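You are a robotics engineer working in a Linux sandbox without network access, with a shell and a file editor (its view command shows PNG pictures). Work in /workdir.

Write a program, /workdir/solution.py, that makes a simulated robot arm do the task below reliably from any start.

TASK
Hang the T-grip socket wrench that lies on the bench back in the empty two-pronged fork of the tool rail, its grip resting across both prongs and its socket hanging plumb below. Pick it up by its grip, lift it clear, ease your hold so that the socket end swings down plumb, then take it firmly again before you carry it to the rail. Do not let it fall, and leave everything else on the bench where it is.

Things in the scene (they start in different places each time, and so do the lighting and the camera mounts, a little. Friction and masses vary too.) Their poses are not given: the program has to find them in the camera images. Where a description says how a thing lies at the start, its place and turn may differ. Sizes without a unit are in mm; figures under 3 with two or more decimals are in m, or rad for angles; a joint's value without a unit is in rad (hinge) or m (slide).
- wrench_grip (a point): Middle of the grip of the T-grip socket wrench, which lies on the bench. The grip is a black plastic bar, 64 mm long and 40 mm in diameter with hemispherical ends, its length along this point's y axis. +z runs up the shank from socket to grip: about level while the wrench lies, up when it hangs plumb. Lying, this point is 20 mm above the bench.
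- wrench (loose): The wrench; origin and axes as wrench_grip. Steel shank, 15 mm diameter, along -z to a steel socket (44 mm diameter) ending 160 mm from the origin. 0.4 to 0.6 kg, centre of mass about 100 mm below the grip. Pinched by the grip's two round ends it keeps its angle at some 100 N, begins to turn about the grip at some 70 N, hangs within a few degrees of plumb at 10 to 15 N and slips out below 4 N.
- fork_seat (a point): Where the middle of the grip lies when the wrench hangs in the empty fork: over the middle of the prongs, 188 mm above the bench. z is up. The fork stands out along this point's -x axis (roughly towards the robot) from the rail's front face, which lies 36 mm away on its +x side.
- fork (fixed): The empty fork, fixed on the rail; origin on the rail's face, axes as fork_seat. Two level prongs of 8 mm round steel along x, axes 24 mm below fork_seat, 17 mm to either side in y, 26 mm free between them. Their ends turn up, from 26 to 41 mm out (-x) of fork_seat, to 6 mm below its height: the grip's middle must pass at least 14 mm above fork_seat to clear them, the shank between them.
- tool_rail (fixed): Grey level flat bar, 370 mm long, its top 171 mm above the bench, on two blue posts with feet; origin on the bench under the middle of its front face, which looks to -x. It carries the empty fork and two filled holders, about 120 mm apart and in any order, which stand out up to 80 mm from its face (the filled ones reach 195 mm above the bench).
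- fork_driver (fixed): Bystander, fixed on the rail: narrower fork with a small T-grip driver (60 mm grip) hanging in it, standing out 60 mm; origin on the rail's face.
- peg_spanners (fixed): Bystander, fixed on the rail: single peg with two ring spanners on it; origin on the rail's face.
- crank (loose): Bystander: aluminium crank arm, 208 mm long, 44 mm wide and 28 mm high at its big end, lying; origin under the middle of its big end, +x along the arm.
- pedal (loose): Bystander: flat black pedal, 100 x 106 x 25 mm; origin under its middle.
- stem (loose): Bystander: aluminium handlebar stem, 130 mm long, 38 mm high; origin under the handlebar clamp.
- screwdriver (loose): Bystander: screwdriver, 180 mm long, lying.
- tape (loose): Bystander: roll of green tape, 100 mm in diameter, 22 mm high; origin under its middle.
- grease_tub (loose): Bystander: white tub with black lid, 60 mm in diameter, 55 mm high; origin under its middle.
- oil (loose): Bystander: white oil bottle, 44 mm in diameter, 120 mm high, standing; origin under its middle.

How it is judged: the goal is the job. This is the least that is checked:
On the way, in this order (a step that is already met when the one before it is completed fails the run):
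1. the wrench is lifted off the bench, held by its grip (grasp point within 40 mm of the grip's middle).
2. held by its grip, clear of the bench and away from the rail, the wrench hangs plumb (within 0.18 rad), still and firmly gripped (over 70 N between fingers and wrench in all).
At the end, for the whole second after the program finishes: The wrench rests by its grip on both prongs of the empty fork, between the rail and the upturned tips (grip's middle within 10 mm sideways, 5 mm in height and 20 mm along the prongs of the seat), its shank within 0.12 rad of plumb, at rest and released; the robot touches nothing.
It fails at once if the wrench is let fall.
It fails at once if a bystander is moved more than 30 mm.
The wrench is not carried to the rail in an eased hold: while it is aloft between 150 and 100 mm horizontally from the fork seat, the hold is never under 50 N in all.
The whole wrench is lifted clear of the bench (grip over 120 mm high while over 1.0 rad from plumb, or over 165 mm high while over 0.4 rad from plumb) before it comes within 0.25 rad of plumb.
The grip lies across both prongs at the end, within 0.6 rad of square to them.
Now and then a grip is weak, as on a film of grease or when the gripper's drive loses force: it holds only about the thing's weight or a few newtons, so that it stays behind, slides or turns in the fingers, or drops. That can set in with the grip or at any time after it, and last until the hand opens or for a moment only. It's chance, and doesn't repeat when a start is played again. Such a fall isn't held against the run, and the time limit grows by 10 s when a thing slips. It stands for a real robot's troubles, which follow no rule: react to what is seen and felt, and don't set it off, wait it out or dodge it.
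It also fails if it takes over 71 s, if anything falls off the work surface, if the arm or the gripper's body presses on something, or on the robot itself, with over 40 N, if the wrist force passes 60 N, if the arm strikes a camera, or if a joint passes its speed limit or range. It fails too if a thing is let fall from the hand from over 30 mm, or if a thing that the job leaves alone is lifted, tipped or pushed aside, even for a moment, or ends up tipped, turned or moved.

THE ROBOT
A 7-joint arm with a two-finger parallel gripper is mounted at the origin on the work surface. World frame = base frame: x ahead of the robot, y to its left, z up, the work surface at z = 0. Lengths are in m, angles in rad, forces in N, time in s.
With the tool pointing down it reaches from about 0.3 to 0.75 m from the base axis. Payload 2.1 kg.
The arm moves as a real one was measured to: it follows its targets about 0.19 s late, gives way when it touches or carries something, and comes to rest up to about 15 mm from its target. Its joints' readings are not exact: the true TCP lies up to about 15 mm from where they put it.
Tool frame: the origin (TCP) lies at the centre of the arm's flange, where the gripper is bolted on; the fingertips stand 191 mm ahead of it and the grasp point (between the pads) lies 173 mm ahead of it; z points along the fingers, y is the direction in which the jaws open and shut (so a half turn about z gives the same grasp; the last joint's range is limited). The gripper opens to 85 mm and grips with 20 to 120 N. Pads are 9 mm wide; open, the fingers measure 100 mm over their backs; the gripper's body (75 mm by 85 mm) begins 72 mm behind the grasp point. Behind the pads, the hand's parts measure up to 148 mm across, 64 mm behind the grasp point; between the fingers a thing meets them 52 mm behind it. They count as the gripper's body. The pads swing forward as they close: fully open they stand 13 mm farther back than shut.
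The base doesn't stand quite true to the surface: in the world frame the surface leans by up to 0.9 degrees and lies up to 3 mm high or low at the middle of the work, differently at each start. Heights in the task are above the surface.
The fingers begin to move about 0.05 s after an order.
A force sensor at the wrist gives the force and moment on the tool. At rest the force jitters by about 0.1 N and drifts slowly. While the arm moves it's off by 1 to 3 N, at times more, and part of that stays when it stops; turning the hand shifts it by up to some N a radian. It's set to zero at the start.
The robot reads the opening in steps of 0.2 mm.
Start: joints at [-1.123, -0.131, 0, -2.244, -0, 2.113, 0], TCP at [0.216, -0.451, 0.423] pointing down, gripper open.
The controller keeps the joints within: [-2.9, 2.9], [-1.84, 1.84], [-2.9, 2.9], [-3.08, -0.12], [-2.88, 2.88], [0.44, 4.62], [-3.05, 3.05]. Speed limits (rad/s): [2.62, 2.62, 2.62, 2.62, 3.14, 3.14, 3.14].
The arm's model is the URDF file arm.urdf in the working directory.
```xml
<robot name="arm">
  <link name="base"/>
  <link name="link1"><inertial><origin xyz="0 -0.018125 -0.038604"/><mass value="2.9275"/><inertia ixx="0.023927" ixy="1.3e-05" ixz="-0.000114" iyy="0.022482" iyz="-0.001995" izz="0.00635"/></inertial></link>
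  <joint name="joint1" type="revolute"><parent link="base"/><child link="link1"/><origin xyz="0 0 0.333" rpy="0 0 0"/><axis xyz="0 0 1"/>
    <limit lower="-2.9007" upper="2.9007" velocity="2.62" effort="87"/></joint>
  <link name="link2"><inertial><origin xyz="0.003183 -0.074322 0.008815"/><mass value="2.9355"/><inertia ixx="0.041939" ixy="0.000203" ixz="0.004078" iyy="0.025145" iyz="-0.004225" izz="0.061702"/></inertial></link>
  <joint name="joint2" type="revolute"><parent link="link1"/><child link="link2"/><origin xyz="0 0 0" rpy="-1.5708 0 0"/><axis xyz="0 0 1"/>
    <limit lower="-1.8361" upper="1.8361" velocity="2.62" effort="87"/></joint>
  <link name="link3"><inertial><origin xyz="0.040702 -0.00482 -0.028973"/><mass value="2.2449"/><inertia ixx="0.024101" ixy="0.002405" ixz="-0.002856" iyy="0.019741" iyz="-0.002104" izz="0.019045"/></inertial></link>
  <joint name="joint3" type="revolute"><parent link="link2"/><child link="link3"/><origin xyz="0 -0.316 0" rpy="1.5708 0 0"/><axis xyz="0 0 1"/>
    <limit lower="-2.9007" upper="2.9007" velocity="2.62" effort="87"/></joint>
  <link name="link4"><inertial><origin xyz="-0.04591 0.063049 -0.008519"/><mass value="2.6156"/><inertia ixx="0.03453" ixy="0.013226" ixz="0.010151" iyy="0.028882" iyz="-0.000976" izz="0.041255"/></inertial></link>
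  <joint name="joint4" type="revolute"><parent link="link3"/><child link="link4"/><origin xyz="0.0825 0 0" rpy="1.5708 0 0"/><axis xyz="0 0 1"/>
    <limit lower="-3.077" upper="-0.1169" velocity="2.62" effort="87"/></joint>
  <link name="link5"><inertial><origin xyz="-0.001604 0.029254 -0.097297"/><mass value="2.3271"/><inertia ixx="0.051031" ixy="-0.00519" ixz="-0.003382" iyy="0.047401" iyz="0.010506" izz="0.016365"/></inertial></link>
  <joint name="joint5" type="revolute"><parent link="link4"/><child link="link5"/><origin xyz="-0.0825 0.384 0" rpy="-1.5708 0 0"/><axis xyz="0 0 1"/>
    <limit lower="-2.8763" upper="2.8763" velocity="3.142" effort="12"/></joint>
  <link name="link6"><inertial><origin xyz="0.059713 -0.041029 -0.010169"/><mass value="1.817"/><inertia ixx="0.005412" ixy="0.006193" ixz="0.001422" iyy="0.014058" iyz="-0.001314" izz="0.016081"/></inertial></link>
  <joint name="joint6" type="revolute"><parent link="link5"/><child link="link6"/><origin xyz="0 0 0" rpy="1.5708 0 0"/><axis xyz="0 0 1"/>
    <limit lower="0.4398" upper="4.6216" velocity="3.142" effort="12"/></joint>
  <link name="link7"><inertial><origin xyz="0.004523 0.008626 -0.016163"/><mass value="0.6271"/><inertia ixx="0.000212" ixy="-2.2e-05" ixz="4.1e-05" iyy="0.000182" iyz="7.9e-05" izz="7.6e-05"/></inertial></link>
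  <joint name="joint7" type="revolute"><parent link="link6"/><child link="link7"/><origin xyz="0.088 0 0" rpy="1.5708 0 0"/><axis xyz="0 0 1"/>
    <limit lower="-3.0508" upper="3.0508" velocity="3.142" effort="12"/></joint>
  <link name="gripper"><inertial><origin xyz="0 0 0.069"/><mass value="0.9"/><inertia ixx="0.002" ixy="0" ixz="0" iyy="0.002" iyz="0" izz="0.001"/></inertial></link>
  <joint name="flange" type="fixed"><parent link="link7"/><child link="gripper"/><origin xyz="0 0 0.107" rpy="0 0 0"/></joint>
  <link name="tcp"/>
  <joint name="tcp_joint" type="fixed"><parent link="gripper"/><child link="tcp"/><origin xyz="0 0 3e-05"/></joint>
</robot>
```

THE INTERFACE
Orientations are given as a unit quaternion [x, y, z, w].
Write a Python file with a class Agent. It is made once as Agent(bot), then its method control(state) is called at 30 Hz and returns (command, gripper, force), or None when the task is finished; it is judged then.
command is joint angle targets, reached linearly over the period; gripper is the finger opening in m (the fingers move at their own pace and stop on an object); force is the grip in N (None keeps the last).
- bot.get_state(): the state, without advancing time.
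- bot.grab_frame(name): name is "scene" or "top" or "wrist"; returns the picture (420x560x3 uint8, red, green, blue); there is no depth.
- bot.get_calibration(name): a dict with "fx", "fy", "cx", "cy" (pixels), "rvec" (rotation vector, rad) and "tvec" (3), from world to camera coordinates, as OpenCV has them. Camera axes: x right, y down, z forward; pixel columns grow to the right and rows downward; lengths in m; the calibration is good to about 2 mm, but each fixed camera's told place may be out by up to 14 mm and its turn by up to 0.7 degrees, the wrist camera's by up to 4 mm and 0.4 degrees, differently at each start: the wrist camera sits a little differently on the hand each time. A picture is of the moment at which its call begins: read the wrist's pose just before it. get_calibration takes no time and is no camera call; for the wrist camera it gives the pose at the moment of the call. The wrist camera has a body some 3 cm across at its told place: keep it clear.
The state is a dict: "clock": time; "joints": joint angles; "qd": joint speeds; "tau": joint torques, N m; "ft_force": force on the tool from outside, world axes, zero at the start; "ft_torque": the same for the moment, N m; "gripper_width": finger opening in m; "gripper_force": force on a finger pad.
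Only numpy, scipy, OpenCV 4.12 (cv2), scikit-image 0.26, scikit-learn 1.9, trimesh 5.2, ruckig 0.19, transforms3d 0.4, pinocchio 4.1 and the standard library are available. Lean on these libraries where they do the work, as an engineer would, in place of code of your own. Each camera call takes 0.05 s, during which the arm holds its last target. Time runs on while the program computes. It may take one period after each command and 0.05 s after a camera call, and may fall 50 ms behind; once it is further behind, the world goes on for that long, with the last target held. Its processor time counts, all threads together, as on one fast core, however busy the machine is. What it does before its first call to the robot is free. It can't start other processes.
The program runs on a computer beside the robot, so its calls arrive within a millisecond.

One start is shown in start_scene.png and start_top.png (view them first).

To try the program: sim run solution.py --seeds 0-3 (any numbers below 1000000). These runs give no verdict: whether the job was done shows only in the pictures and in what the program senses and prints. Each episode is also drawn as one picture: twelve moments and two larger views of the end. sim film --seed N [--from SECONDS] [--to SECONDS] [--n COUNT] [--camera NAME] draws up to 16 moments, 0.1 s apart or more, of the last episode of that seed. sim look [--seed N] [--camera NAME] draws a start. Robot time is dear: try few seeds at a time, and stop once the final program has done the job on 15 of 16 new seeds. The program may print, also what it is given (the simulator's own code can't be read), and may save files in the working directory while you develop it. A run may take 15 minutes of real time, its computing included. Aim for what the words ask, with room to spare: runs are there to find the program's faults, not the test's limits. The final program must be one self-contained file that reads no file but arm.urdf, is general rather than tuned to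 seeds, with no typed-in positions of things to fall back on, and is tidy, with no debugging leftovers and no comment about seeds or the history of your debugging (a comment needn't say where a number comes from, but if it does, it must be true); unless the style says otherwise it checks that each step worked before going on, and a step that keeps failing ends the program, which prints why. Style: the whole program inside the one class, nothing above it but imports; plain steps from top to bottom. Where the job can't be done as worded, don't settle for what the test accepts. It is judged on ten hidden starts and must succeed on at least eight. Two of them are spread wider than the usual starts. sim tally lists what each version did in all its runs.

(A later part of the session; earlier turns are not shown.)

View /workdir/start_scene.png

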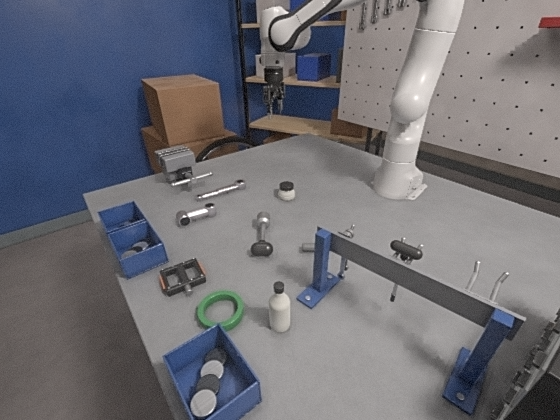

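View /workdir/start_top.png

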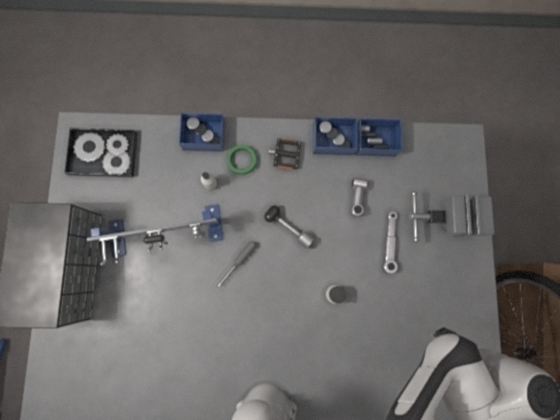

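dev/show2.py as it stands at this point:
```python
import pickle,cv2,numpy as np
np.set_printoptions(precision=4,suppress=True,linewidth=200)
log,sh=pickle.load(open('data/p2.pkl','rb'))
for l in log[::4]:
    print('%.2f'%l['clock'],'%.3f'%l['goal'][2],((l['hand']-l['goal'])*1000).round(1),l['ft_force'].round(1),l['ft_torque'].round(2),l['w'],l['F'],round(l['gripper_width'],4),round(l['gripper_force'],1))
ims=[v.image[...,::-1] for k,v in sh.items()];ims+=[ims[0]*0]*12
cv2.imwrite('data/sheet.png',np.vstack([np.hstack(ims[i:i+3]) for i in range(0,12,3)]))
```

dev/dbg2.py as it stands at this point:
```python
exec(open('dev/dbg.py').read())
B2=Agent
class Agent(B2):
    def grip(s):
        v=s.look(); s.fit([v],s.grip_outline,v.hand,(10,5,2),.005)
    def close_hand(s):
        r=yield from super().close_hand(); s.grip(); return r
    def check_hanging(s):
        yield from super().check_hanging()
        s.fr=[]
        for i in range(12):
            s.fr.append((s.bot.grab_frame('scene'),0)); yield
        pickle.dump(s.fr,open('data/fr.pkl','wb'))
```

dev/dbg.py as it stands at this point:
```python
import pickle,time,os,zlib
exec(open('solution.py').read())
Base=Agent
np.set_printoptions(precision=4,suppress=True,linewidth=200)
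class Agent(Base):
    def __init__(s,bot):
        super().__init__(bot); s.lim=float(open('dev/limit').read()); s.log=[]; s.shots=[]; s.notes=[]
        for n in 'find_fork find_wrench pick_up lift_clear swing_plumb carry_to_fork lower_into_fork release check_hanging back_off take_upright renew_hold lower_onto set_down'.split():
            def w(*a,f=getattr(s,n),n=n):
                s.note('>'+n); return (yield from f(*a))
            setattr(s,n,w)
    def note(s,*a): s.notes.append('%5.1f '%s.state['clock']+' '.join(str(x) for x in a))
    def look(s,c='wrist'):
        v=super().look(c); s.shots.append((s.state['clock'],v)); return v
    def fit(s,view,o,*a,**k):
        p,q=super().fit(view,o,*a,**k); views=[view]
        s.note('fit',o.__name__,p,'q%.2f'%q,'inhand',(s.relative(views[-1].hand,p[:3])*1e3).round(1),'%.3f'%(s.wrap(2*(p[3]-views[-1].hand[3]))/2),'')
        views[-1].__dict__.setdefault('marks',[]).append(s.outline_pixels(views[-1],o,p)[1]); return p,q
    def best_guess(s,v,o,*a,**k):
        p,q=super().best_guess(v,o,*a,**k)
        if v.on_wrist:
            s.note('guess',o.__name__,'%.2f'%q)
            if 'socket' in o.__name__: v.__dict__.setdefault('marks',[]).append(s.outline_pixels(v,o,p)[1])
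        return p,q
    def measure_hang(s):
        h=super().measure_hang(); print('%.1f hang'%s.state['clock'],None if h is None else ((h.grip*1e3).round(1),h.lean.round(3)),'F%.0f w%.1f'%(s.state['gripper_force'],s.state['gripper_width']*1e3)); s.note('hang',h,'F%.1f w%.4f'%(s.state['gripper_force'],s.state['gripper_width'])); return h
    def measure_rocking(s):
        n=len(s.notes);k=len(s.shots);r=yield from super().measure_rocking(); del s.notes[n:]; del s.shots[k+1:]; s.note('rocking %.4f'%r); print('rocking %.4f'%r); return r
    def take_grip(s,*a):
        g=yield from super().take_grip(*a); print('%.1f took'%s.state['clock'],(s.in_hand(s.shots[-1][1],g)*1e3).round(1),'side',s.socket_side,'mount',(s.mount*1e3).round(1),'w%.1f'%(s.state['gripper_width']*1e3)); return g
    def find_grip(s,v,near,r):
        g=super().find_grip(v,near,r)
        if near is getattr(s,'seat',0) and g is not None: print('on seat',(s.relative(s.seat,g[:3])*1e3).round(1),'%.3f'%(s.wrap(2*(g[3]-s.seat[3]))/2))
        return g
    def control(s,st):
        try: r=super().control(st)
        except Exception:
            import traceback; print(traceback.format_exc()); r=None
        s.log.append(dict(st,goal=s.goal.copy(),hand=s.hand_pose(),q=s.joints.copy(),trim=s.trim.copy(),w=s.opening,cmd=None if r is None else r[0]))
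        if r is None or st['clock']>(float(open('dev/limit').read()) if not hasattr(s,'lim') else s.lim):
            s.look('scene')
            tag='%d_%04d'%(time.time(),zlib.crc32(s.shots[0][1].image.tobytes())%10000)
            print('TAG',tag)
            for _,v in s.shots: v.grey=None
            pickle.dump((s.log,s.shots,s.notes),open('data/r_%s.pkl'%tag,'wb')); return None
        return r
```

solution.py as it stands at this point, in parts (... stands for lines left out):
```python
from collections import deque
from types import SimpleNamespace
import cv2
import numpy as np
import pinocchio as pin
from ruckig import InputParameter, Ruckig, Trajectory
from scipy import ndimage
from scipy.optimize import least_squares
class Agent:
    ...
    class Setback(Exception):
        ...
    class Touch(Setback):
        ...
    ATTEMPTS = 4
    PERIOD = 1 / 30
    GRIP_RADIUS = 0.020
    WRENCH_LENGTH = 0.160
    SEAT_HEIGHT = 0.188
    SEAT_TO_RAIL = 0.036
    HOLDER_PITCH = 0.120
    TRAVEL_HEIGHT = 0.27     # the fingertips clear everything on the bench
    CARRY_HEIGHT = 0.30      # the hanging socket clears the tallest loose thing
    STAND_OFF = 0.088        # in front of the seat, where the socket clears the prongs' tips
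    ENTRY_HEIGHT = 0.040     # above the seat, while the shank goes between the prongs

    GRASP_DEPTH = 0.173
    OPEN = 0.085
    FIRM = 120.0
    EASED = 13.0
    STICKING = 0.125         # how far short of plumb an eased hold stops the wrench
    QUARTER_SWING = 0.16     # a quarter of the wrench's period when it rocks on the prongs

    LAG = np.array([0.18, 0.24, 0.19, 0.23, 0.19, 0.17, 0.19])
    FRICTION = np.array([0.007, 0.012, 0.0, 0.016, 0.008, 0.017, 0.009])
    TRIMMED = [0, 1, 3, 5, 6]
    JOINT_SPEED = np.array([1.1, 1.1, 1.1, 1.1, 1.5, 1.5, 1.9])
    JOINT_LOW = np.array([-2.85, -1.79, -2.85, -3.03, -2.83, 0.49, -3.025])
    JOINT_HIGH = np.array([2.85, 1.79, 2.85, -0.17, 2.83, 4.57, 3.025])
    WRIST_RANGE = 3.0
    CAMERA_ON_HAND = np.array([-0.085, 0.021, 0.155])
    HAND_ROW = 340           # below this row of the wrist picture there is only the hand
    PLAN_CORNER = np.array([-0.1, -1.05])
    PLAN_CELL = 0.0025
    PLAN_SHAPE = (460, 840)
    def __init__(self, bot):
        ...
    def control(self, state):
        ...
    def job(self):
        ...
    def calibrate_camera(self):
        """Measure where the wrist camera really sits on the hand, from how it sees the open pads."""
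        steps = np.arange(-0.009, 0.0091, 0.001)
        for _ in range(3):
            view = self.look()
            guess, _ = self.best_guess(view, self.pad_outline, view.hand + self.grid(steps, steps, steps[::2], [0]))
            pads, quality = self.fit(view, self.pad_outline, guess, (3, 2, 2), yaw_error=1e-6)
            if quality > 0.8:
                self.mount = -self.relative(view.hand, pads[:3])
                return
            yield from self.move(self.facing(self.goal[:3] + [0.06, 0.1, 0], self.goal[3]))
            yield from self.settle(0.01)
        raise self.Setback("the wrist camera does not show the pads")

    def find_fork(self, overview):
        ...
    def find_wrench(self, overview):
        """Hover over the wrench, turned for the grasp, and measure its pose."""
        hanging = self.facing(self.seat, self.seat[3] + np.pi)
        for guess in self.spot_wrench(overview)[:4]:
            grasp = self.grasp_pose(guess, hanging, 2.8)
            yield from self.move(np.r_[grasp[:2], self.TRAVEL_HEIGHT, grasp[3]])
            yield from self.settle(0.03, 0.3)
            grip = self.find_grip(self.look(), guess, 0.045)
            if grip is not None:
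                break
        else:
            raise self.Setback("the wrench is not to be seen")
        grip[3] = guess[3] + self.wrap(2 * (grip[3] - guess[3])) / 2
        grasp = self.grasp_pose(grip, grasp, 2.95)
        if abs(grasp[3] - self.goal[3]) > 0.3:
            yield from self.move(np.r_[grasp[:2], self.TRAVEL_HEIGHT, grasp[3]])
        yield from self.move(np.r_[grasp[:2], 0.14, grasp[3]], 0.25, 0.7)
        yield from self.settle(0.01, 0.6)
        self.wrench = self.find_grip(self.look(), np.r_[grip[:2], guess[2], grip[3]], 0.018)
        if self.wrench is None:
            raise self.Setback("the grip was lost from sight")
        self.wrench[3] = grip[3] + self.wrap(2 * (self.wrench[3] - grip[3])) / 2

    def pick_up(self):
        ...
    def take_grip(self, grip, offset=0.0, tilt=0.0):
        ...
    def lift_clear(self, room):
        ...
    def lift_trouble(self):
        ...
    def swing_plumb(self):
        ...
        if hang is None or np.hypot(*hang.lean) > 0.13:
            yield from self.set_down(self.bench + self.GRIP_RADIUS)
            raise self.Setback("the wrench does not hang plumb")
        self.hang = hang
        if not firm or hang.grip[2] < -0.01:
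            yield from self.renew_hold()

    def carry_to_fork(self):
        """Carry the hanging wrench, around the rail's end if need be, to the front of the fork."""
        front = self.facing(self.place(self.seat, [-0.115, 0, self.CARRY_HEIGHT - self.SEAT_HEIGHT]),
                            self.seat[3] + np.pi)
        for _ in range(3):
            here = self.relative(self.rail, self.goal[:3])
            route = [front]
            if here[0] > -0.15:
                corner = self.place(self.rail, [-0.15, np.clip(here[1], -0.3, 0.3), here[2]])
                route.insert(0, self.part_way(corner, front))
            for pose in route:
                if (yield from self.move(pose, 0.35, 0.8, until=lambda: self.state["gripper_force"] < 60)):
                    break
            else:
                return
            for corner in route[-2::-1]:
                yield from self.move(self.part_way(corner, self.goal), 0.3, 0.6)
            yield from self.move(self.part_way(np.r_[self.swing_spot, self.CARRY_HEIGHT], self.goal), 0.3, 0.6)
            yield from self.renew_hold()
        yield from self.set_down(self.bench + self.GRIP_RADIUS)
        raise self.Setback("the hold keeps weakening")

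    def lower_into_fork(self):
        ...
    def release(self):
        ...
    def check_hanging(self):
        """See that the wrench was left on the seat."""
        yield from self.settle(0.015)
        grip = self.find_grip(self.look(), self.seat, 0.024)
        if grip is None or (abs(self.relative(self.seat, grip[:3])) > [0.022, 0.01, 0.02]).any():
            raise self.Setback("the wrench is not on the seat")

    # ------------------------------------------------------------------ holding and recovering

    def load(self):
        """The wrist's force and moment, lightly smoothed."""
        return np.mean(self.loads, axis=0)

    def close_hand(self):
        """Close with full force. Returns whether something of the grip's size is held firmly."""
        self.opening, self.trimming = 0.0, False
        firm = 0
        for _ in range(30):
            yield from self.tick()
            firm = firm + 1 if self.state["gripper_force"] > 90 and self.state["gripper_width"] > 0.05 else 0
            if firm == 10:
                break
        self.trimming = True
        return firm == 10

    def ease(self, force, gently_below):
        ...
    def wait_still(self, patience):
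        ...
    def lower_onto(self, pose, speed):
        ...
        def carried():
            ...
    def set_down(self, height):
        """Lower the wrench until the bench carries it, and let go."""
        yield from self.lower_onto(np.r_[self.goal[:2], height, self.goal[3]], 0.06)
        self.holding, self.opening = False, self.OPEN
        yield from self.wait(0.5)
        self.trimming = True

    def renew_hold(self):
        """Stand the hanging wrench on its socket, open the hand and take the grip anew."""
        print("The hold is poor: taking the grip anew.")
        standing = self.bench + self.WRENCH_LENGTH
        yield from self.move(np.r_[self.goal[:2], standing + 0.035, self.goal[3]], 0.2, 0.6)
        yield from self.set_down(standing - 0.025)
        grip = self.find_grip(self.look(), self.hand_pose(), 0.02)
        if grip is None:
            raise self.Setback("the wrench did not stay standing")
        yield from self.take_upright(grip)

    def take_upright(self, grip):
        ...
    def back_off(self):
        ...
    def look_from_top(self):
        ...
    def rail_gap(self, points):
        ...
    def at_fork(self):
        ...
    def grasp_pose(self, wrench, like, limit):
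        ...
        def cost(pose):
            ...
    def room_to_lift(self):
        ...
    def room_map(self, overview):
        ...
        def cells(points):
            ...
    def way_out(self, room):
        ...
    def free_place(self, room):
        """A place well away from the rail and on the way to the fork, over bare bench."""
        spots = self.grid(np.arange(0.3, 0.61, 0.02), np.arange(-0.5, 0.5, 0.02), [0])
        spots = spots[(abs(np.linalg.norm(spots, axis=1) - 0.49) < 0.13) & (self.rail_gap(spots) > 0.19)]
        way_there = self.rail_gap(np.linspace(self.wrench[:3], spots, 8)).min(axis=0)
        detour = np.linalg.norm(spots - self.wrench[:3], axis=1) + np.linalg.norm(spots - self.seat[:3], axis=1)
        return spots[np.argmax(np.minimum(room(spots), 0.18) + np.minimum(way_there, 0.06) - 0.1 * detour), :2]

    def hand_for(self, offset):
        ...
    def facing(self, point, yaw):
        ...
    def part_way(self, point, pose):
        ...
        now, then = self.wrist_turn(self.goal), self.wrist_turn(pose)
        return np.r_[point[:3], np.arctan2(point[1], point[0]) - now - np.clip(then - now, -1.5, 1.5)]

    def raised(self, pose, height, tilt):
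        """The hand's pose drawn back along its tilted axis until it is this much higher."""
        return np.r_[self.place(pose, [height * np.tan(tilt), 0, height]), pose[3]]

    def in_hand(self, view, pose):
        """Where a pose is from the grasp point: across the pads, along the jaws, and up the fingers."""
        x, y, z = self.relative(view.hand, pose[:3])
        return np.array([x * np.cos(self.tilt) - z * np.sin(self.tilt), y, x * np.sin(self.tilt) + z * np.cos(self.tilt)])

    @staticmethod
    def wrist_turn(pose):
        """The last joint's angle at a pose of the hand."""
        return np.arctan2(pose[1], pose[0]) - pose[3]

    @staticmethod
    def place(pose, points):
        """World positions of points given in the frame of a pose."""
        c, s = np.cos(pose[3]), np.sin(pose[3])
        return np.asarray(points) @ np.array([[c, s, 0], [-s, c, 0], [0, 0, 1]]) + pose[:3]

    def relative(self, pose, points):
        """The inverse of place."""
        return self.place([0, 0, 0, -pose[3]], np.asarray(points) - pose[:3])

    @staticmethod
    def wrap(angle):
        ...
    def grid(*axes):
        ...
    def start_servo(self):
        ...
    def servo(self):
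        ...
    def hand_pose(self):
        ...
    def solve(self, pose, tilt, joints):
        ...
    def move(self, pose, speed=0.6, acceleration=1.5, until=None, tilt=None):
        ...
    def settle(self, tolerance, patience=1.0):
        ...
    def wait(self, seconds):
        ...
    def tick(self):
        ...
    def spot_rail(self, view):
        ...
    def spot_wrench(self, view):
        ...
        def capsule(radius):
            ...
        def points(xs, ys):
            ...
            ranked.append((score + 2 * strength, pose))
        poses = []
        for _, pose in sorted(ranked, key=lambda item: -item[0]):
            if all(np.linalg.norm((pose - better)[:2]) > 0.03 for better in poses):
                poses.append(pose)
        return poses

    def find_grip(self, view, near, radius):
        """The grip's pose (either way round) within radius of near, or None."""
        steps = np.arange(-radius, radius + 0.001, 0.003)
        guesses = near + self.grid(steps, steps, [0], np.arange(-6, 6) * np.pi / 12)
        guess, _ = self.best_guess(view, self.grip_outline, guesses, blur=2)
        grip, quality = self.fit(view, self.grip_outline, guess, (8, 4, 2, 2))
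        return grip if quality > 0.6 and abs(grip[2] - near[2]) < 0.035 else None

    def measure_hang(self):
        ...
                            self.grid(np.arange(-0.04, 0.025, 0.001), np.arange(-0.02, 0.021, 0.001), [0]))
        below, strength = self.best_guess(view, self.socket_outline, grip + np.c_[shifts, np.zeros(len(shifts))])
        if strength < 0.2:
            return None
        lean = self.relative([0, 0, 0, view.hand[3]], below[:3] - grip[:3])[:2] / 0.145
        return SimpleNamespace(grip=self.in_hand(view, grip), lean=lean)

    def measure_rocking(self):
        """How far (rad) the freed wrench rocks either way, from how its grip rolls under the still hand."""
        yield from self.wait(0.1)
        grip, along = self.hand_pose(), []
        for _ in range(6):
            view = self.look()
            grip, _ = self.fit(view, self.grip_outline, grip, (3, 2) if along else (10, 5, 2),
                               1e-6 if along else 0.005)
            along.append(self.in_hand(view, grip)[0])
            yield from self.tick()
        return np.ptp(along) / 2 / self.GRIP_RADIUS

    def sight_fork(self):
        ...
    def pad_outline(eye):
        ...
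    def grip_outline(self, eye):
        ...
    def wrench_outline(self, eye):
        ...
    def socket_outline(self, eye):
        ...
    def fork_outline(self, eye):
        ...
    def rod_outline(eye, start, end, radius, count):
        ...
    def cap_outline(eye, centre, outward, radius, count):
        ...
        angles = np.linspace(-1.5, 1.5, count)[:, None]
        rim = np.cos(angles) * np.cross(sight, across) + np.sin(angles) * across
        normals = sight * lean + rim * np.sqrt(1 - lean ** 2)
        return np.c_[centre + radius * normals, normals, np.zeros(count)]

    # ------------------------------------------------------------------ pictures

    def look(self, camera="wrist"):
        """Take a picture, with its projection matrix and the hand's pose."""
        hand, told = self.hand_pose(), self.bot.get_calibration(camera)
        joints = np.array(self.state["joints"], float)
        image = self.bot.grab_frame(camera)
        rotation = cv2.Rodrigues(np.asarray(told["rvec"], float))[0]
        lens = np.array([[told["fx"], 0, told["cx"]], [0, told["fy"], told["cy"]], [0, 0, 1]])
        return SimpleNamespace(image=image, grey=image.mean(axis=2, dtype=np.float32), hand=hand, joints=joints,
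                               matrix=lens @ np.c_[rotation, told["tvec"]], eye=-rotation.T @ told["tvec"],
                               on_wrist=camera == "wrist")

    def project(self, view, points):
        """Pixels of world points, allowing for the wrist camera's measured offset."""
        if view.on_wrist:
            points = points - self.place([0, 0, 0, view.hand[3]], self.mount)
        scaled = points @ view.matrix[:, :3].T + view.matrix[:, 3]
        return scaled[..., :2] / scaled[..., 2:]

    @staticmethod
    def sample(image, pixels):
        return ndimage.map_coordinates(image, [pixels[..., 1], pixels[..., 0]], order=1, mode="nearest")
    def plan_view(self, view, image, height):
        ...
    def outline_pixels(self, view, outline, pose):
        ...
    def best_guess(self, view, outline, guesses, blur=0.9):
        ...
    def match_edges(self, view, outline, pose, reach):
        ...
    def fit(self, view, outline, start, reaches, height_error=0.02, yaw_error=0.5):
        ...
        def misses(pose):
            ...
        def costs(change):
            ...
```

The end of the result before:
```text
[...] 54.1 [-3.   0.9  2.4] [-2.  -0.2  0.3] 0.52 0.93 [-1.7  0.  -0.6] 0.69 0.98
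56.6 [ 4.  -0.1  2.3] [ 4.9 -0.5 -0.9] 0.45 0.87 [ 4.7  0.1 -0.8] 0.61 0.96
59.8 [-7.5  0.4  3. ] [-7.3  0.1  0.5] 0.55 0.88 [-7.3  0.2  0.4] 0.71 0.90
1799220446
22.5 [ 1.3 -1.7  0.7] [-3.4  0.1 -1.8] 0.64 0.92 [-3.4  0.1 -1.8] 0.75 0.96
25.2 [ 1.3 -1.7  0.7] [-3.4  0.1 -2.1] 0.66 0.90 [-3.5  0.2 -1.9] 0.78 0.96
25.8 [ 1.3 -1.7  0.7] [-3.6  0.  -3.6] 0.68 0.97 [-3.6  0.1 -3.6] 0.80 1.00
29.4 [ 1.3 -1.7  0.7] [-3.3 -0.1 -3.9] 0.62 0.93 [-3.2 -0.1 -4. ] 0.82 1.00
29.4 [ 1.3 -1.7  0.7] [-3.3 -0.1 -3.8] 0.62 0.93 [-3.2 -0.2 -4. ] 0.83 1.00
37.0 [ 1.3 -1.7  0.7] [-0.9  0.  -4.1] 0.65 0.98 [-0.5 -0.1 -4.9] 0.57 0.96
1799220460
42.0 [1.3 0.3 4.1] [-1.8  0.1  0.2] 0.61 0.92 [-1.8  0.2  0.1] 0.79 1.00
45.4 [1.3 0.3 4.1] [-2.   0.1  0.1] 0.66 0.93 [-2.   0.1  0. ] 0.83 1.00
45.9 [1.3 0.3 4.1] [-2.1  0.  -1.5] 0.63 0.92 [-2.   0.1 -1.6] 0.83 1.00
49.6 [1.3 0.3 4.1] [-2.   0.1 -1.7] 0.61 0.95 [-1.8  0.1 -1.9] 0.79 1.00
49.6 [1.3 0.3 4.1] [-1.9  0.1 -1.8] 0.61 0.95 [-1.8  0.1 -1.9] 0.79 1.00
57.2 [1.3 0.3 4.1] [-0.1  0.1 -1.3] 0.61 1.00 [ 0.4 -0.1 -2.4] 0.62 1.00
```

```bash
cd /workdir && python - <<'E'
import pickle,glob,cv2,numpy as np
log,sh,notes=pickle.load(open(glob.glob('data/r_1799221016*')[0],'rb'));ims=[]
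for t,v in sh:
    if v.on_wrist and (36<t<42 or 46.5<t<48 or 24<t<25):
        K=3;im=cv2.resize(v.image[...,::-1],None,fx=K,fy=K,interpolation=cv2.INTER_CUBIC)
        for m in getattr(v,'marks',[]):
            for x in m: cv2.circle(im,tuple(((x+.5)*K-.5).round().astype(int).tolist()),1,(0,0,255),-1)
        im=np.ascontiguousarray(im[210*K:340*K,150*K:320*K]);cv2.putText(im,'%.1f'%t,(5,25),0,1,(0,255,255));ims.append(im)
while len(ims)%3: ims.append(ims[0]*0)
cv2.imwrite('data/sheet.png',np.vstack([np.hstack(ims[i:i+3]) for i in range(0,len(ims),3)]))
print('\n'.join(n for n in notes if 36<float(n[:5])<48))
E
```

View /workdir/data/sheet.png

```text
 37.4 fit grip_outline [ 0.4566 -0.3021  0.033  -0.021 ] q0.68 inhand [-4.1  0.5  0.7] 0.027 
 38.2 fit grip_outline [ 0.4571 -0.303   0.0324  0.0122] q0.67 inhand [-3.3 -0.7 -2.5] 0.062 
 38.7 guess grip_outline 0.48
 38.7 fit grip_outline [ 0.4567 -0.3026  0.032   0.0065] q0.70 inhand [-3.6 -0.5 -2.8] 0.056 
 40.3 fit grip_outline [ 0.4562 -0.3028  0.0315 -0.0491] q0.80 inhand [-6.4 -0.  -1.3] -0.054 
 41.1 fit grip_outline [ 0.4582 -0.3044  0.031   0.0021] q0.73 inhand [-5.9 -0.1 -3.7] -0.005 
 41.6 guess grip_outline 0.44
 41.6 fit grip_outline [ 0.4627 -0.3036  0.0267  0.2094] q0.95 inhand [-0.4  0.  -5.8] 0.203 
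 43.6 fit grip_outline [ 0.4628 -0.3037  0.0261  0.2027] q0.98 inhand [-7.8  1.3 -0.3] -0.011 
 44.4 fit grip_outline [ 0.4636 -0.3052  0.0262  0.2144] q0.95 inhand [-7.9  0.5 -2. ] 0.001 
 44.9 guess grip_outline 0.47
 44.9 fit grip_outline [ 0.4571 -0.3068  0.033  -0.0247] q0.78 inhand [-13.9  -0.3   6.5] -0.238 
 46.9 fit grip_outline [ 0.4566 -0.3057  0.0344 -0.0257] q0.70 inhand [-8.1  1.1  1. ] -0.002 
 47.7 fit grip_outline [ 0.4576 -0.306   0.0319  0.025 ] q0.72 inhand [-6.8 -0.2 -3.6] 0.050
```

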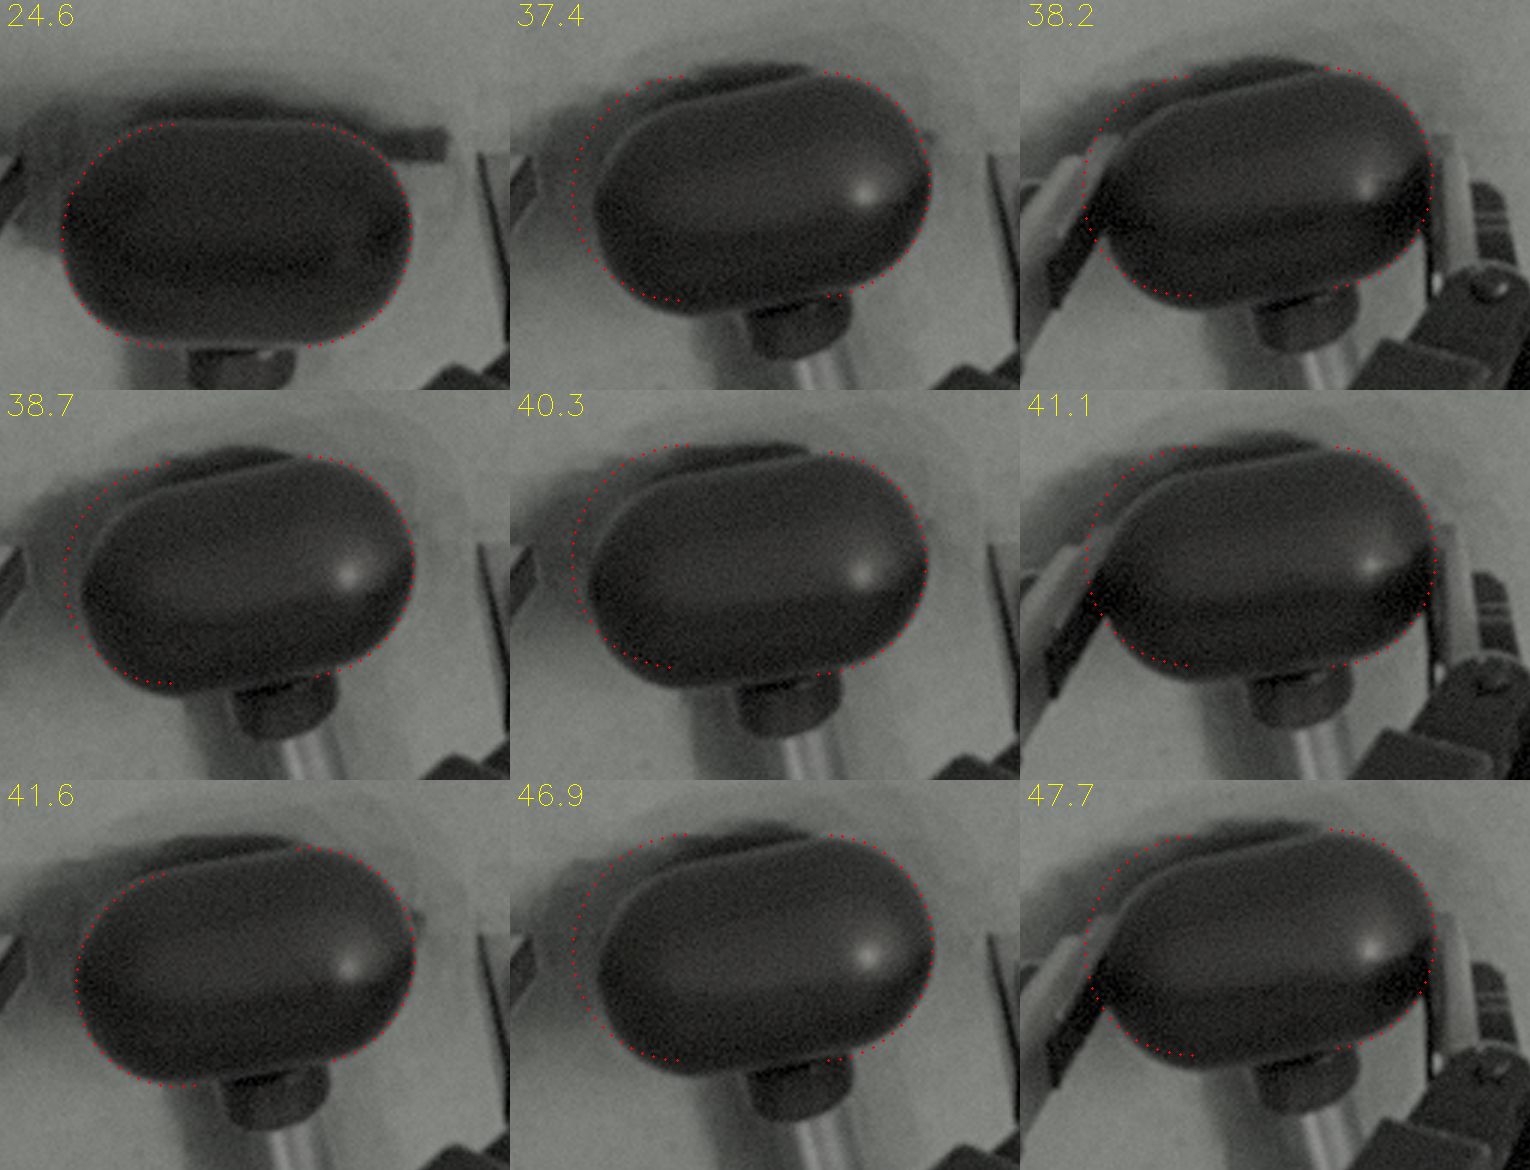

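```bash
cd /workdir && cat > /tmp/e.py <<'E'
exec(open('dev/ed.py').read())
between("    def find_grip(self","    def measure_rocking",'''    def find_grip(self, view, near, radius, turn=np.pi / 2):
        """The grip's pose (either way round) within radius and turn of near, or None.

        Its shadow can pass for part of it, so several likely poses are refined and the best fit is kept.
        """
        steps = np.linspace(-radius, radius, 21)
        guesses = [self.best_guess(view, self.grip_outline, near + self.grid(steps, steps, [0], [yaw]), blur=1.5)
                   for yaw in np.linspace(-turn, turn, 13 if turn > 1 else 5)]
        fits = [self.fit(view, self.grip_outline, guess, (5, 3, 2, 2))
                for guess, _ in sorted(guesses, key=lambda item: -item[1])[:3]]
        grip, quality = max(fits, key=lambda item: item[1])
        return grip if quality > 0.6 and abs(grip[2] - near[2]) < 0.035 else None

    def find_held_grip(self, view):
        """The pose of the grip between the pads, or None."""
        places = self.grid(np.arange(-0.011, 0.0111, 0.0007), [0], np.arange(-0.011, 0.0111, 0.0015)) @ view.axes.T
        guess, _ = self.best_guess(view, self.grip_outline, view.hand + np.c_[places, np.zeros(len(places))])
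        grip, quality = self.fit(view, self.grip_outline, guess, (3, 2), 0.005, 0.1)
        return grip if quality > 0.5 else None

    def measure_hang(self):
        """Where the held grip is in the hand and how its shank leans (rad), or None if no socket is below it."""
        view = self.look()
        grip = self.find_held_grip(view)
        if grip is None:
            return None
        shifts = self.place([0, 0, 0, view.hand[3]],
                            self.grid(np.arange(-0.04, 0.025, 0.001), np.arange(-0.02, 0.021, 0.001), [0]))
        below, strength = self.best_guess(view, self.socket_outline, grip + np.c_[shifts, np.zeros(len(shifts))])
        if strength < 0.2:
            return None
        lean = self.relative([0, 0, 0, view.hand[3]], below[:3] - grip[:3])[:2] / 0.145
        return SimpleNamespace(grip=self.in_hand(view, grip), lean=lean)

''')
between("    def in_hand(self","    @staticmethod\n    def wrist_turn",'''    @staticmethod
    def in_hand(view, pose):
        """Where a pose is from the grasp point: across the pads, along the jaws, and up the fingers."""
        return (pose[:3] - view.hand[:3]) @ view.axes

''')
between("    def look(self","        scaled = ",'''    def look(self, camera="wrist"):
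        """Take a picture, with its projection matrix, the joint angles, and the hand's pose and axes."""
        hand, told = self.hand_pose(), self.bot.get_calibration(camera)
        axes = self.data.oMf[self.tcp].rotation * [1, -1, -1]
        image = self.bot.grab_frame(camera)
        rotation = cv2.Rodrigues(np.asarray(told["rvec"], float))[0]
        eye = -rotation.T @ told["tvec"] + (axes @ self.mount if camera == "wrist" else 0)
        lens = np.array([[told["fx"], 0, told["cx"]], [0, told["fy"], told["cy"]], [0, 0, 1]])
        return SimpleNamespace(image=image, grey=image.mean(axis=2, dtype=np.float32), eye=eye,
                               matrix=lens @ np.c_[rotation, -rotation @ eye],
                               joints=np.array(self.state["joints"], float), hand=hand, axes=axes)

    @staticmethod
    def project(view, points):
        """Pixels of world points."""
''')
rep("self.mount = -self.relative(view.hand, pads[:3])","self.mount = -self.in_hand(view, pads)")
save()
E
python /tmp/e.py; cat > dev/grip_test.py <<'E'
import pickle,glob,sys,re,time
exec(open('solution.py').read())
np.set_printoptions(precision=1,suppress=True,linewidth=200)
a=Agent(None);rng=np.random.default_rng(0);n=bad=0;T=[];Q=[]
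for f in sorted(glob.glob('data/r_*'))[2:]:
    log,sh,notes=pickle.load(open(f,'rb'))
    for t,v in sh:
        if not v.on_wrist or v.hand[2]>.16 or not hasattr(v,'marks'): continue
        l=min(log,key=lambda l:abs(l['clock']-t))
        if l['gripper_width']<.075: continue
        v.grey=v.image.mean(2,dtype=np.float32)
        near=np.r_[v.hand[:2],.026,v.hand[3]]
        ref=[a.find_grip(v,near+[0,0,dz,0],.02) for dz in (0,-.004)]
        ref=[a.fit(v,a.grip_outline,r,(2,)) for r in ref if r is not None]
        if not ref: print(f,t,'none');continue
        g,q=max(ref,key=lambda i:i[1]);Q.append(q)
        if q<.85: print(f,'%.1f'%t,'q%.2f'%q)
        for k in range(2):
            t0=time.process_time();r=a.find_grip(v,g+rng.normal(size=4)*[.0025,.0025,.003,.05],.008,.16);T.append(time.process_time()-t0);n+=1
            if r is None or np.linalg.norm((r-g)[:2])>.0007 or abs(r-g)[3]>.03: bad+=1;print(f,'%.1f'%t,'q%.2f'%q,None if r is None else (r-g)*1e3)
print(n,bad,np.mean(T),np.percentile(Q,[1,10,50]))
E
python dev/grip_test.py
```

```text
data/r_1799220045_0056.pkl 6.0167 none
data/r_1799220045_0056.pkl 9.9917 none
data/r_1799221928_7534.pkl 50.525 none
data/r_1799221928_7534.pkl 52.0083 none
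data/r_1799221928_7534.pkl 54.225 none
data/r_1799221928_7534.pkl 55.775 none
data/r_1799221929_1834.pkl 55.0 q0.90 [  -5.7    0.4    5.4 -194.5]
338 1 0.12386999273372777 [0.9 0.9 1. ]
```

```bash
cd /workdir && cat > /tmp/e.py <<'E'
exec(open('dev/ed.py').read())
between("        grip[3] = guess[3] + self.wrap(2 * (grip[3]","        grasp = self.grasp_pose(grip","")
between("        self.wrench = self.find_grip(self.look(), np.r_[grip[:2], guess[2]","    def carry_to_fork",'''        self.wrench = self.find_grip(self.look(), np.r_[grip[:2], guess[2], grip[3]], 0.018, 0.2)
        if self.wrench is None:
            raise self.Setback("the grip was lost from sight")

    def pick_up(self):
        """Pinch the two ends of the lying grip, leaning the hand away from anything it meets."""
        self.socket_side = np.sign(np.cos(self.wrench[3] - self.goal[3]))
        for _ in range(3):
            try:
                self.wrench = yield from self.take_grip(self.wrench)
                self.bench = self.wrench[2] - self.GRIP_RADIUS
                return
            except self.Touch:
                push = self.relative([0, 0, 0, self.goal[3]], (self.load() - self.untouched)[:3])[0]
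                print("The hand met something beside the grip: leaning away.")
                self.untouched, self.trimming = None, True
                yield from self.move(self.raised(self.goal, self.wrench[2] + 0.1 - self.goal[2], self.tilt), 0.15, 0.8)
                tilt = self.tilt + 0.35 * (np.sign(push) if abs(push) > 1.5 else self.socket_side)
                self.opening = 0.078
                yield from self.move(self.raised(np.r_[self.wrench[:3], self.goal[3]], 0.1, tilt), 0.15, 0.5, tilt=tilt)
                yield from self.settle(0.004)
        raise self.Setback("there is no room for the hand around the grip")

    def take_grip(self, grip):
        """Centre the open hand on the grip by sight and close it. Returns the grip's pose."""
        self.untouched = self.load()
        for height, speed, tolerance in [(0.05, 0.15, 0.004)] + 4 * [(-self.BITE, 0.06, 0.001)]:
            self.trimming = True
            yaw = self.goal[3] + self.wrap(2 * (grip[3] - self.goal[3])) / 2
            yield from self.move(self.raised(np.r_[grip[:3], yaw], height, self.tilt), speed, 0.4)
            yield from self.settle(tolerance, 1.7)
            if height < 0:
                self.trimming = False
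                yield from self.wait(0.25)
            view = self.look()
            grip = self.find_grip(view, grip, 0.008, 0.16)
            if grip is None:
                raise self.Setback("the grip was lost from sight")
            miss = abs(np.r_[self.in_hand(view, grip) - [0, 0, self.BITE], np.sin(grip[3] - view.hand[3])])
            if (miss < [0.0007, 0.003, 0.003, 0.025]).all():
                break
        if (miss > [0.0015, 0.005, 0.005, 0.08]).any():
            raise self.Setback("the hand would not centre on the grip")
        self.unloaded, self.untouched = self.load(), None
        if not (yield from self.close_hand()):
            raise self.Setback("the grip is not held firmly")
        self.holding = True
        return grip

    def lift_clear(self, room):
        """Lift the wrench level, out from under anything, and take it to a free place for the swing."""
        self.swing_spot = self.free_place(room)
        for _ in range(3):
            lying = self.goal.copy()
            low = self.raised(lying, 0.05, self.tilt)
            out = low + np.r_[self.place([0, 0, 0, self.wrench[3]], [-self.room_to_lift(), 0, 0]), 0]
            for pose in (low, out, np.r_[out[:2], self.CARRY_HEIGHT, out[3]]):
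                if (yield from self.move(pose, 0.15, 0.35, until=self.lift_trouble)):
                    break
            else:
                break
            if self.lift_trouble() == "turned":
                yield from self.set_down(lying[2] - 0.004)
                raise self.Setback("the wrench turned in the fingers as it was lifted")
            yield from self.draw_out(lying, np.r_[self.way_out(room), 0])
            yield from self.pick_up()
        else:
            raise self.Setback("the wrench stays caught")
        turn = np.clip(self.wrist_turn(self.goal), -2.2, 2.2)
        bearing = np.arctan2(self.swing_spot[1], self.swing_spot[0])
        yield from self.move(np.r_[self.swing_spot, self.CARRY_HEIGHT, bearing - turn], 0.3, 0.7, tilt=0.0)

    def lift_trouble(self):
        """What the wrist feels to be wrong while the level wrench rises: "caught", "turned" or None."""
        force, moment = self.relative([0, 0, 0, self.wrench[3]], (self.load() - self.unloaded).reshape(2, 3))
        offset = self.GRASP_DEPTH * np.sin(self.tilt) * self.socket_side
        about_grip = moment[1] + 0.08 * force[0] - offset * force[2]
        risen = self.hand_pose()[2] - self.wrench[2]
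        if risen > 0.008 and (force[2] < -9 or about_grip > 0.9):
            return "caught"
        if self.tilt == 0 and 0.05 < risen < 0.125 and abs(about_grip) < 0.15:
            return "turned"
        return None

    def swing_plumb(self):
        """Ease the hold until the socket hangs plumb, then take the wrench firmly again.

        As the grip turns between the narrow pads it walks off their middle, the faster the farther
        off it is. So the hand dips for the swing, and comes upright in steps while the camera
        watches the grip. Friction stops the wrench short of plumb, so the hand goes past upright.
        """
        overswing = self.socket_side * self.STICKING
        yield from self.move(self.goal, 0.15, 0.4, tilt=self.socket_side * self.DIP)
        yield from self.ease(self.EASED + 7, gently_below=80)
        for tilt in np.linspace(self.tilt, -overswing, 4)[1:]:
            yield from self.wait(0.2)
            view = self.look()
            grip = self.find_held_grip(view)
            if grip is not None and self.near_edge(self.in_hand(view, grip)):
                yield from self.ease(self.EASED, gently_below=80)
                yield from self.close_hand()
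                yield from self.move(self.goal, 0.06, 0.3, tilt=self.tilt + overswing)
                yield from self.renew_hold()
                return
            yield from self.move(self.goal, 0.1, 0.4, tilt=tilt)
        for _ in range(3):
            yield from self.move(self.goal, 0.1, 0.4, tilt=-overswing)
            yield from self.ease(self.EASED, gently_below=80)
            yield from self.wait(0.2)
            yield from self.move(self.goal, 0.06, 0.3, tilt=0.0)
            yield from self.wait_still(2.0)
            hang = self.measure_hang()
            if hang is not None and abs(hang.lean[0]) < 0.05:
                break
            lean = np.copysign(0.12, overswing) if hang is None else hang.lean[0]
            overswing = np.copysign(min(abs(overswing + lean), 0.3), lean)
        firm = yield from self.close_hand()
        hang = self.measure_hang()
        if hang is None or np.hypot(*hang.lean) > 0.13:
            yield from self.set_down(self.bench + self.GRIP_RADIUS)
            raise self.Setback("the wrench does not hang plumb")
        self.hang = hang
        if not firm or self.near_edge(hang.grip, 0.0015):
            yield from self.renew_hold()

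''')
rep("""    def close_hand(self):""",'''    @staticmethod
    def near_edge(grip, allowance=0.0):
        """Whether a grip at this place in the hand is near the pads' sides or tips."""
        return abs(grip[0]) > 0.0042 + allowance or grip[2] < -0.006 - allowance

    def close_hand(self):''')
rep("""    def renew_hold(self):""",'''    def draw_out(self, lying, shift):
        """Lower the caught wrench to where it lay, slide it along the bench, and let go of it."""
        print("The wrench is caught under something: drawing it out.")
        yield from self.move(lying + [0, 0, 0.007, 0], 0.1, 0.8)
        yield from self.move(lying + shift + [0, 0, 0.007, 0], 0.08, 0.4)
        yield from self.wait(0.2)
        self.holding, self.opening = False, self.OPEN
        yield from self.wait(0.5)
        self.wrench = self.find_grip(self.look(), self.wrench + shift, 0.025, 0.4)
        if self.wrench is None:
            raise self.Setback("the grip was lost from sight")

    def renew_hold(self):''')
rep("""        grip = self.find_grip(self.look(), self.hand_pose(), 0.02)
""","""        yield from self.move(self.raised(self.goal, 0.05, self.tilt), 0.15, 0.6)
        yield from self.move(np.r_[self.wrench_below(standing), self.goal[3]], 0.2, 0.6, tilt=0.0)
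        grip = self.find_grip(self.look(), self.hand_pose(), 0.02)
""" if 0 else """        near = self.hand_pose()
        yield from self.move(self.raised(self.goal, 0.05, self.tilt), 0.15, 0.6)
        yield from self.move(np.r_[near[:2], self.goal[2:]], 0.2, 0.6, tilt=0.0)
        grip = self.find_grip(self.look(), near, 0.025, 0.3)
""")
rep("""    FIRM = 120.0
""","""    BITE = 0.005             # how far behind the grasp point the grip is taken
    FIRM = 120.0
""")
rep("""    STICKING = 0.125""","""    DIP = 0.55               # the hand's tilt, socket down, when the hold is eased
    STICKING = 0.125""")
rep("        for _ in range(6):\n            view = self.look()\n            grip, _ = self.fit(view, self.grip_outline, grip, (3, 2) if along else (10, 5, 2),\n                               1e-6 if along else 0.005)\n",
"""        for _ in range(6):
            view = self.look()
            grip, _ = self.fit(view, self.grip_outline, grip, (3, 2), 1e-6)
""")
rep("""        grip, along = self.hand_pose(), []
""","""        grip, along = self.find_held_grip(self.look()), []
        if grip is None:
            raise self.Setback("the grip was lost from sight")
""")
rep("self.seat, 0.024)","self.seat, 0.024, 0.4)")
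save()
E
python /tmp/e.py
python - <<'E'
s=open('dev/dbg.py').read()
s=s.replace("def find_grip(s,v,near,r):\n        g=super().find_grip(v,near,r)","def find_grip(s,v,near,*r):\n        n=len(s.notes);g=super().find_grip(v,near,*r); del s.notes[n:]\n        v.marks=[] if g is None else [s.outline_pixels(v,s.grip_outline,g)[1]]; s.note('find_grip',g,None if g is None else ((s.in_hand(v,g)*1e3).round(1),'q%.2f'%Base.fit(s,v,s.grip_outline,g,(2,))[1] if 0 else ''))")
s=s.replace("v=super().look(c);","v=super().look(c); v.on_wrist=c=='wrist';")
s=s.replace("    def measure_rocking","    def near_edge(s,g,*a):\n        print('   %.1f tilt %.2f x %.1f z %.1f F%.0f'%(s.state['clock'],s.tilt*s.socket_side,g[0]*1e3*s.socket_side,g[2]*1e3,s.state['gripper_force'])); return super().near_edge(g,*a)\n    def measure_rocking")
s=s.replace("back_off take_upright","back_off draw_out take_upright")
s=s.replace("st['clock']>(float(open('dev/limit').read()) if not hasattr(s,'lim') else s.lim)","st['clock']>s.lim")
open('dev/dbg.py','w').write(s)
E
echo 70 > dev/limit
cat > dev/ik.py <<'E'
exec(open('solution.py').read())
a=Agent(None);worst=[]
for r in (.36,.5,.62):
  for turn in np.linspace(-2.2,2.2,23):
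    q0=np.array([0,0,0,-2.2,0,2.2,turn]);p=np.array([r,0,.3,-turn])
    for _ in range(3): q0=a.solve(p,0,q0)
    for t in (-.7,.7):
        q=q0
        for u in np.linspace(0,t,10): q=a.solve(p,u,q)
        pin.framesForwardKinematics(a.model,a.data,q);T=a.data.oMf[a.tcp]
        worst.append(np.r_[np.linalg.norm(T.translation+.173*T.rotation[:,2]-p[:3]),abs(T.rotation[2,1]),q])
w=np.array(worst);print(w.min(0).round(3));print(w.max(0).round(3))
E
python dev/ik.py
```

```text
[ 0.     0.    -0.47  -1.318 -0.    -3.03  -0.879  0.49  -2.58 ]
[ 0.301  0.229  0.47   1.724  0.    -0.17   0.879  3.018  2.58 ]
```

```bash
cd /workdir && sed -i 's/q0=np.array(\[0,0,0,-2.2,0,2.2,turn\])/q0=np.array([0,0,0,-2.2,0,2.2,turn],float)/; s/for t in (-.7,.7)/for t in (-.55,.55)/; s/abs(T.rotation\[2,1\]),q\]/abs(T.rotation[2,1]),q,r,turn,t]/' dev/ik.py; echo "np.set_printoptions(suppress=True,linewidth=200);print(w[(w[:,0]>.001)|(w[:,1]>.005)].round(2))" >> dev/ik.py; python dev/ik.py
```

```text
[ 0.     0.    -0.373 -1.132 -0.    -3.03  -0.649  0.667 -2.53   0.36
 -2.2   -0.55 ]
[ 0.078  0.003  0.373  1.227  0.    -0.17   0.649  2.764  2.53   0.62
  2.2    0.55 ]
[[ 0.01  0.   -0.   -1.13  0.   -3.03  0.    2.46 -0.    0.36  0.   -0.55]
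 [ 0.01  0.    0.09  1.05 -0.   -0.31 -0.21  0.85 -0.41  0.62 -0.4   0.55]
 [ 0.01  0.    0.05  0.95  0.   -0.49 -0.1   0.89 -0.19  0.62 -0.2   0.55]
 [ 0.08  0.    0.    1.23  0.   -0.17 -0.    0.67 -0.    0.62  0.    0.55]
 [ 0.01  0.   -0.05  0.95 -0.   -0.49  0.1   0.89  0.19  0.62  0.2   0.55]
 [ 0.01  0.   -0.09  1.05  0.   -0.31  0.21  0.85  0.41  0.62  0.4   0.55]]
```

```bash
cd /workdir && for r in .40 .43 .46 .52 .55 .57; do sed "s/for r in (.36,.5,.62)/for r in ($r,)/; /^np.set_print/d" dev/ik.py > /tmp/ik.py; echo $r; python /tmp/ik.py; done
```

```text
.40
[ 0.     0.    -0.331 -0.922 -0.    -2.954 -0.622  1.396 -2.511  0.4
 -2.2   -0.55 ]
[ 0.     0.     0.331  0.004  0.    -1.942  0.622  2.582  2.511  0.4
  2.2    0.55 ]
.43
[ 0.     0.    -0.305 -0.784 -0.    -2.883 -0.633  1.373 -2.497  0.43
 -2.2   -0.55 ]
[ 0.     0.     0.305  0.096  0.    -1.827  0.633  2.649  2.497  0.43
  2.2    0.55 ]
.46
[ 0.     0.    -0.285 -0.658 -0.    -2.807 -0.642  1.342 -2.481  0.46
 -2.2   -0.55 ]
[ 0.     0.     0.285  0.191  0.    -1.701  0.642  2.699  2.481  0.46
  2.2    0.55 ]
.52
[ 0.     0.    -0.253 -0.438 -0.    -2.644 -0.65   1.252 -2.446  0.52
 -2.2   -0.55 ]
[ 0.     0.     0.253  0.399  0.    -1.403  0.65   2.756  2.446  0.52
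  2.2    0.55 ]
.55
[ 0.     0.    -0.24  -0.34  -0.    -2.558 -0.649  1.184 -2.425  0.55
 -2.2   -0.55 ]
[ 0.     0.     0.24   0.522  0.    -1.212  0.649  2.768  2.425  0.55
  2.2    0.55 ]
.57
[ 0.     0.    -0.233 -0.277 -0.    -2.498 -0.647  1.124 -2.41   0.57
 -2.2   -0.55 ]
[ 0.     0.     0.233  0.621  0.    -1.053  0.647  2.771  2.41   0.57
  2.2    0.55 ]
```

```bash
cd /workdir && sed -i 's/np.arange(0.3, 0.61, 0.02), np.arange(-0.5, 0.5, 0.02)/np.arange(0.26, 0.57, 0.02), np.arange(-0.5, 0.5, 0.02)/; s/- 0.49) < 0.13)/- 0.49) < 0.07)/' solution.py && sim run dev/dbg.py --seeds 31,23,8,92
```

```text
seed 31: ran (43.16 s, 0.96 s of it while the program computed)
  peaks (forces smoothed over 0.04 s; joint_speed as a share of its limit): {'wrist_N': 6.73, 'joint_speed': 0.59}
  printed:
    14.1 took [-0.1  0.   4.7] side -1.0 mount [-0.5 -1.3  2.9] w58.1
       23.9 tilt 0.55 x -1.1 z 3.5 F19
       25.1 tilt 0.33 x -1.1 z 3.8 F19
       26.2 tilt 0.10 x -1.4 z 3.4 F19
    29.2 hang (array([ 1.6, -0.1,  3.7]), array([-0.028, -0.021])) F12 w62.8
    29.6 hang (array([ 1.8, -0.1,  1.5]), array([-0.041, -0.021])) F130 w57.7
       29.6 tilt -0.00 x -1.8 z 1.5 F130
    32.9 hang (array([2.3, 0.1, 0.8]), array([-0.041, -0.007])) F130 w57.7
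    rocking 0.0014
    on seat [-0.6  0.2 -0.9] -0.025
    The wrench hangs in the fork after 41.7 s.
    TAG 1799222501_5235
seed 23: ran (55.33 s, 1.1 s of it while the program computed)
  peaks (forces smoothed over 0.04 s; joint_speed as a share of its limit): {'wrist_N': 15.18, 'joint_speed': 0.55}
  printed:
    17.1 took [ 0.  -0.2  5.6] side 1.0 mount [-3.4  1.3 -0.1] w58.3
    The wrench is caught under something: drawing it out.
    26.9 took [0.3 0.8 7.7] side 1.0 mount [-3.4  1.3 -0.1] w58.3
       36.8 tilt 0.55 x 1.9 z 4.7 F20
       38.0 tilt 0.33 x 2.0 z 4.1 F19
       39.1 tilt 0.10 x 2.0 z 4.0 F19
    42.0 hang (array([1.8, 0.3, 3.6]), array([ 0.021, -0.041])) F12 w62.8
    42.5 hang (array([1.8, 0.2, 2.2]), array([ 0.034, -0.041])) F130 w57.7
       42.5 tilt -0.00 x 1.8 z 2.2 F130
    45.3 hang (array([1.9, 0.1, 2.2]), array([ 0.014, -0.055])) F130 w57.7
    rocking 0.0051
    on seat [-2.2 -0.4 -5.6] -0.014
    The wrench hangs in the fork after 53.9 s.
    TAG 1799222534_8360
seed 8: ran (54.24 s, 0.54 s of it while the program computed)
  peaks (forces smoothed over 0.04 s; joint_speed as a share of its limit): {'wrist_N': 10.97, 'joint_speed': 0.59}
  printed:
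    13.1 took [-0.6 -0.1  7.2] side 1.0 mount [-3.6  3.   2.6] w58.5
    The wrench is caught under something: drawing it out.
    24.1 took [-0.2  0.1  6.3] side 1.0 mount [-3.6  3.   2.6] w58.5
       31.8 tilt 0.55 x -1.2 z 5.7 F21
       33.0 tilt 0.33 x -1.0 z 5.3 F21
       34.1 tilt 0.10 x -1.0 z 4.8 F21
    37.0 hang (array([-1.4,  0.1,  4.7]), array([ 0.09 , -0.028])) F14 w62.8
    39.9 hang (array([-1.5,  0.1,  4.5]), array([ 0.   , -0.028])) F13 w62.8
    40.3 hang (array([-1.6,  0.1,  3.1]), array([-0.007, -0.028])) F129 w58.1
       40.3 tilt -0.00 x -1.6 z 3.1 F129
    43.7 hang (array([-1.4,  0. ,  2.9]), array([-0.007, -0.007])) F129 w58.1
    rocking 0.0053
    on seat [-0.6 -0.2 -3.1] 0.015
    The wrench hangs in the fork after 52.8 s.
    TAG 1799222534_1939
seed 92: ran (43.98 s, 0.83 s of it while the program computed)
  peaks (forces smoothed over 0.04 s; joint_speed as a share of its limit): {'wrist_N': 8.08, 'joint_speed': 0.59}
  printed:
    13.9 took [ 0.3 -0.5  5.1] side 1.0 mount [-0.8  1.4  5.3] w58.1
       22.8 tilt 0.55 x 1.0 z 2.9 F19
       24.0 tilt 0.33 x 1.4 z 2.2 F19
       25.1 tilt 0.10 x 1.3 z 2.1 F19
    28.1 hang (array([1.4, 0.2, 0.8]), array([ 0.048, -0.014])) F12 w62.8
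    28.5 hang (array([ 1.4,  0.1, -0.8]), array([ 0.069, -0.014])) F129 w57.5
       28.5 tilt -0.00 x 1.4 z -0.8 F129
    31.8 hang (array([1.4, 0.1, 0. ]), array([ 0.124, -0.076])) F130 w57.5
    rocking 0.0206
    rocking 0.0020
    on seat [-1.6 -2.6 -8.2] -0.042
    The wrench hangs in the fork after 42.6 s.
    TAG 1799222507_5325
seed 8 drawn, picture: /workdir/pics/film_29_8.png
seed 23 drawn, picture: /workdir/pics/film_29_23.png
seed 31 drawn, picture: /workdir/pics/film_29_31.png
seed 92 drawn, picture: /workdir/pics/film_29_92.png
4 run
```

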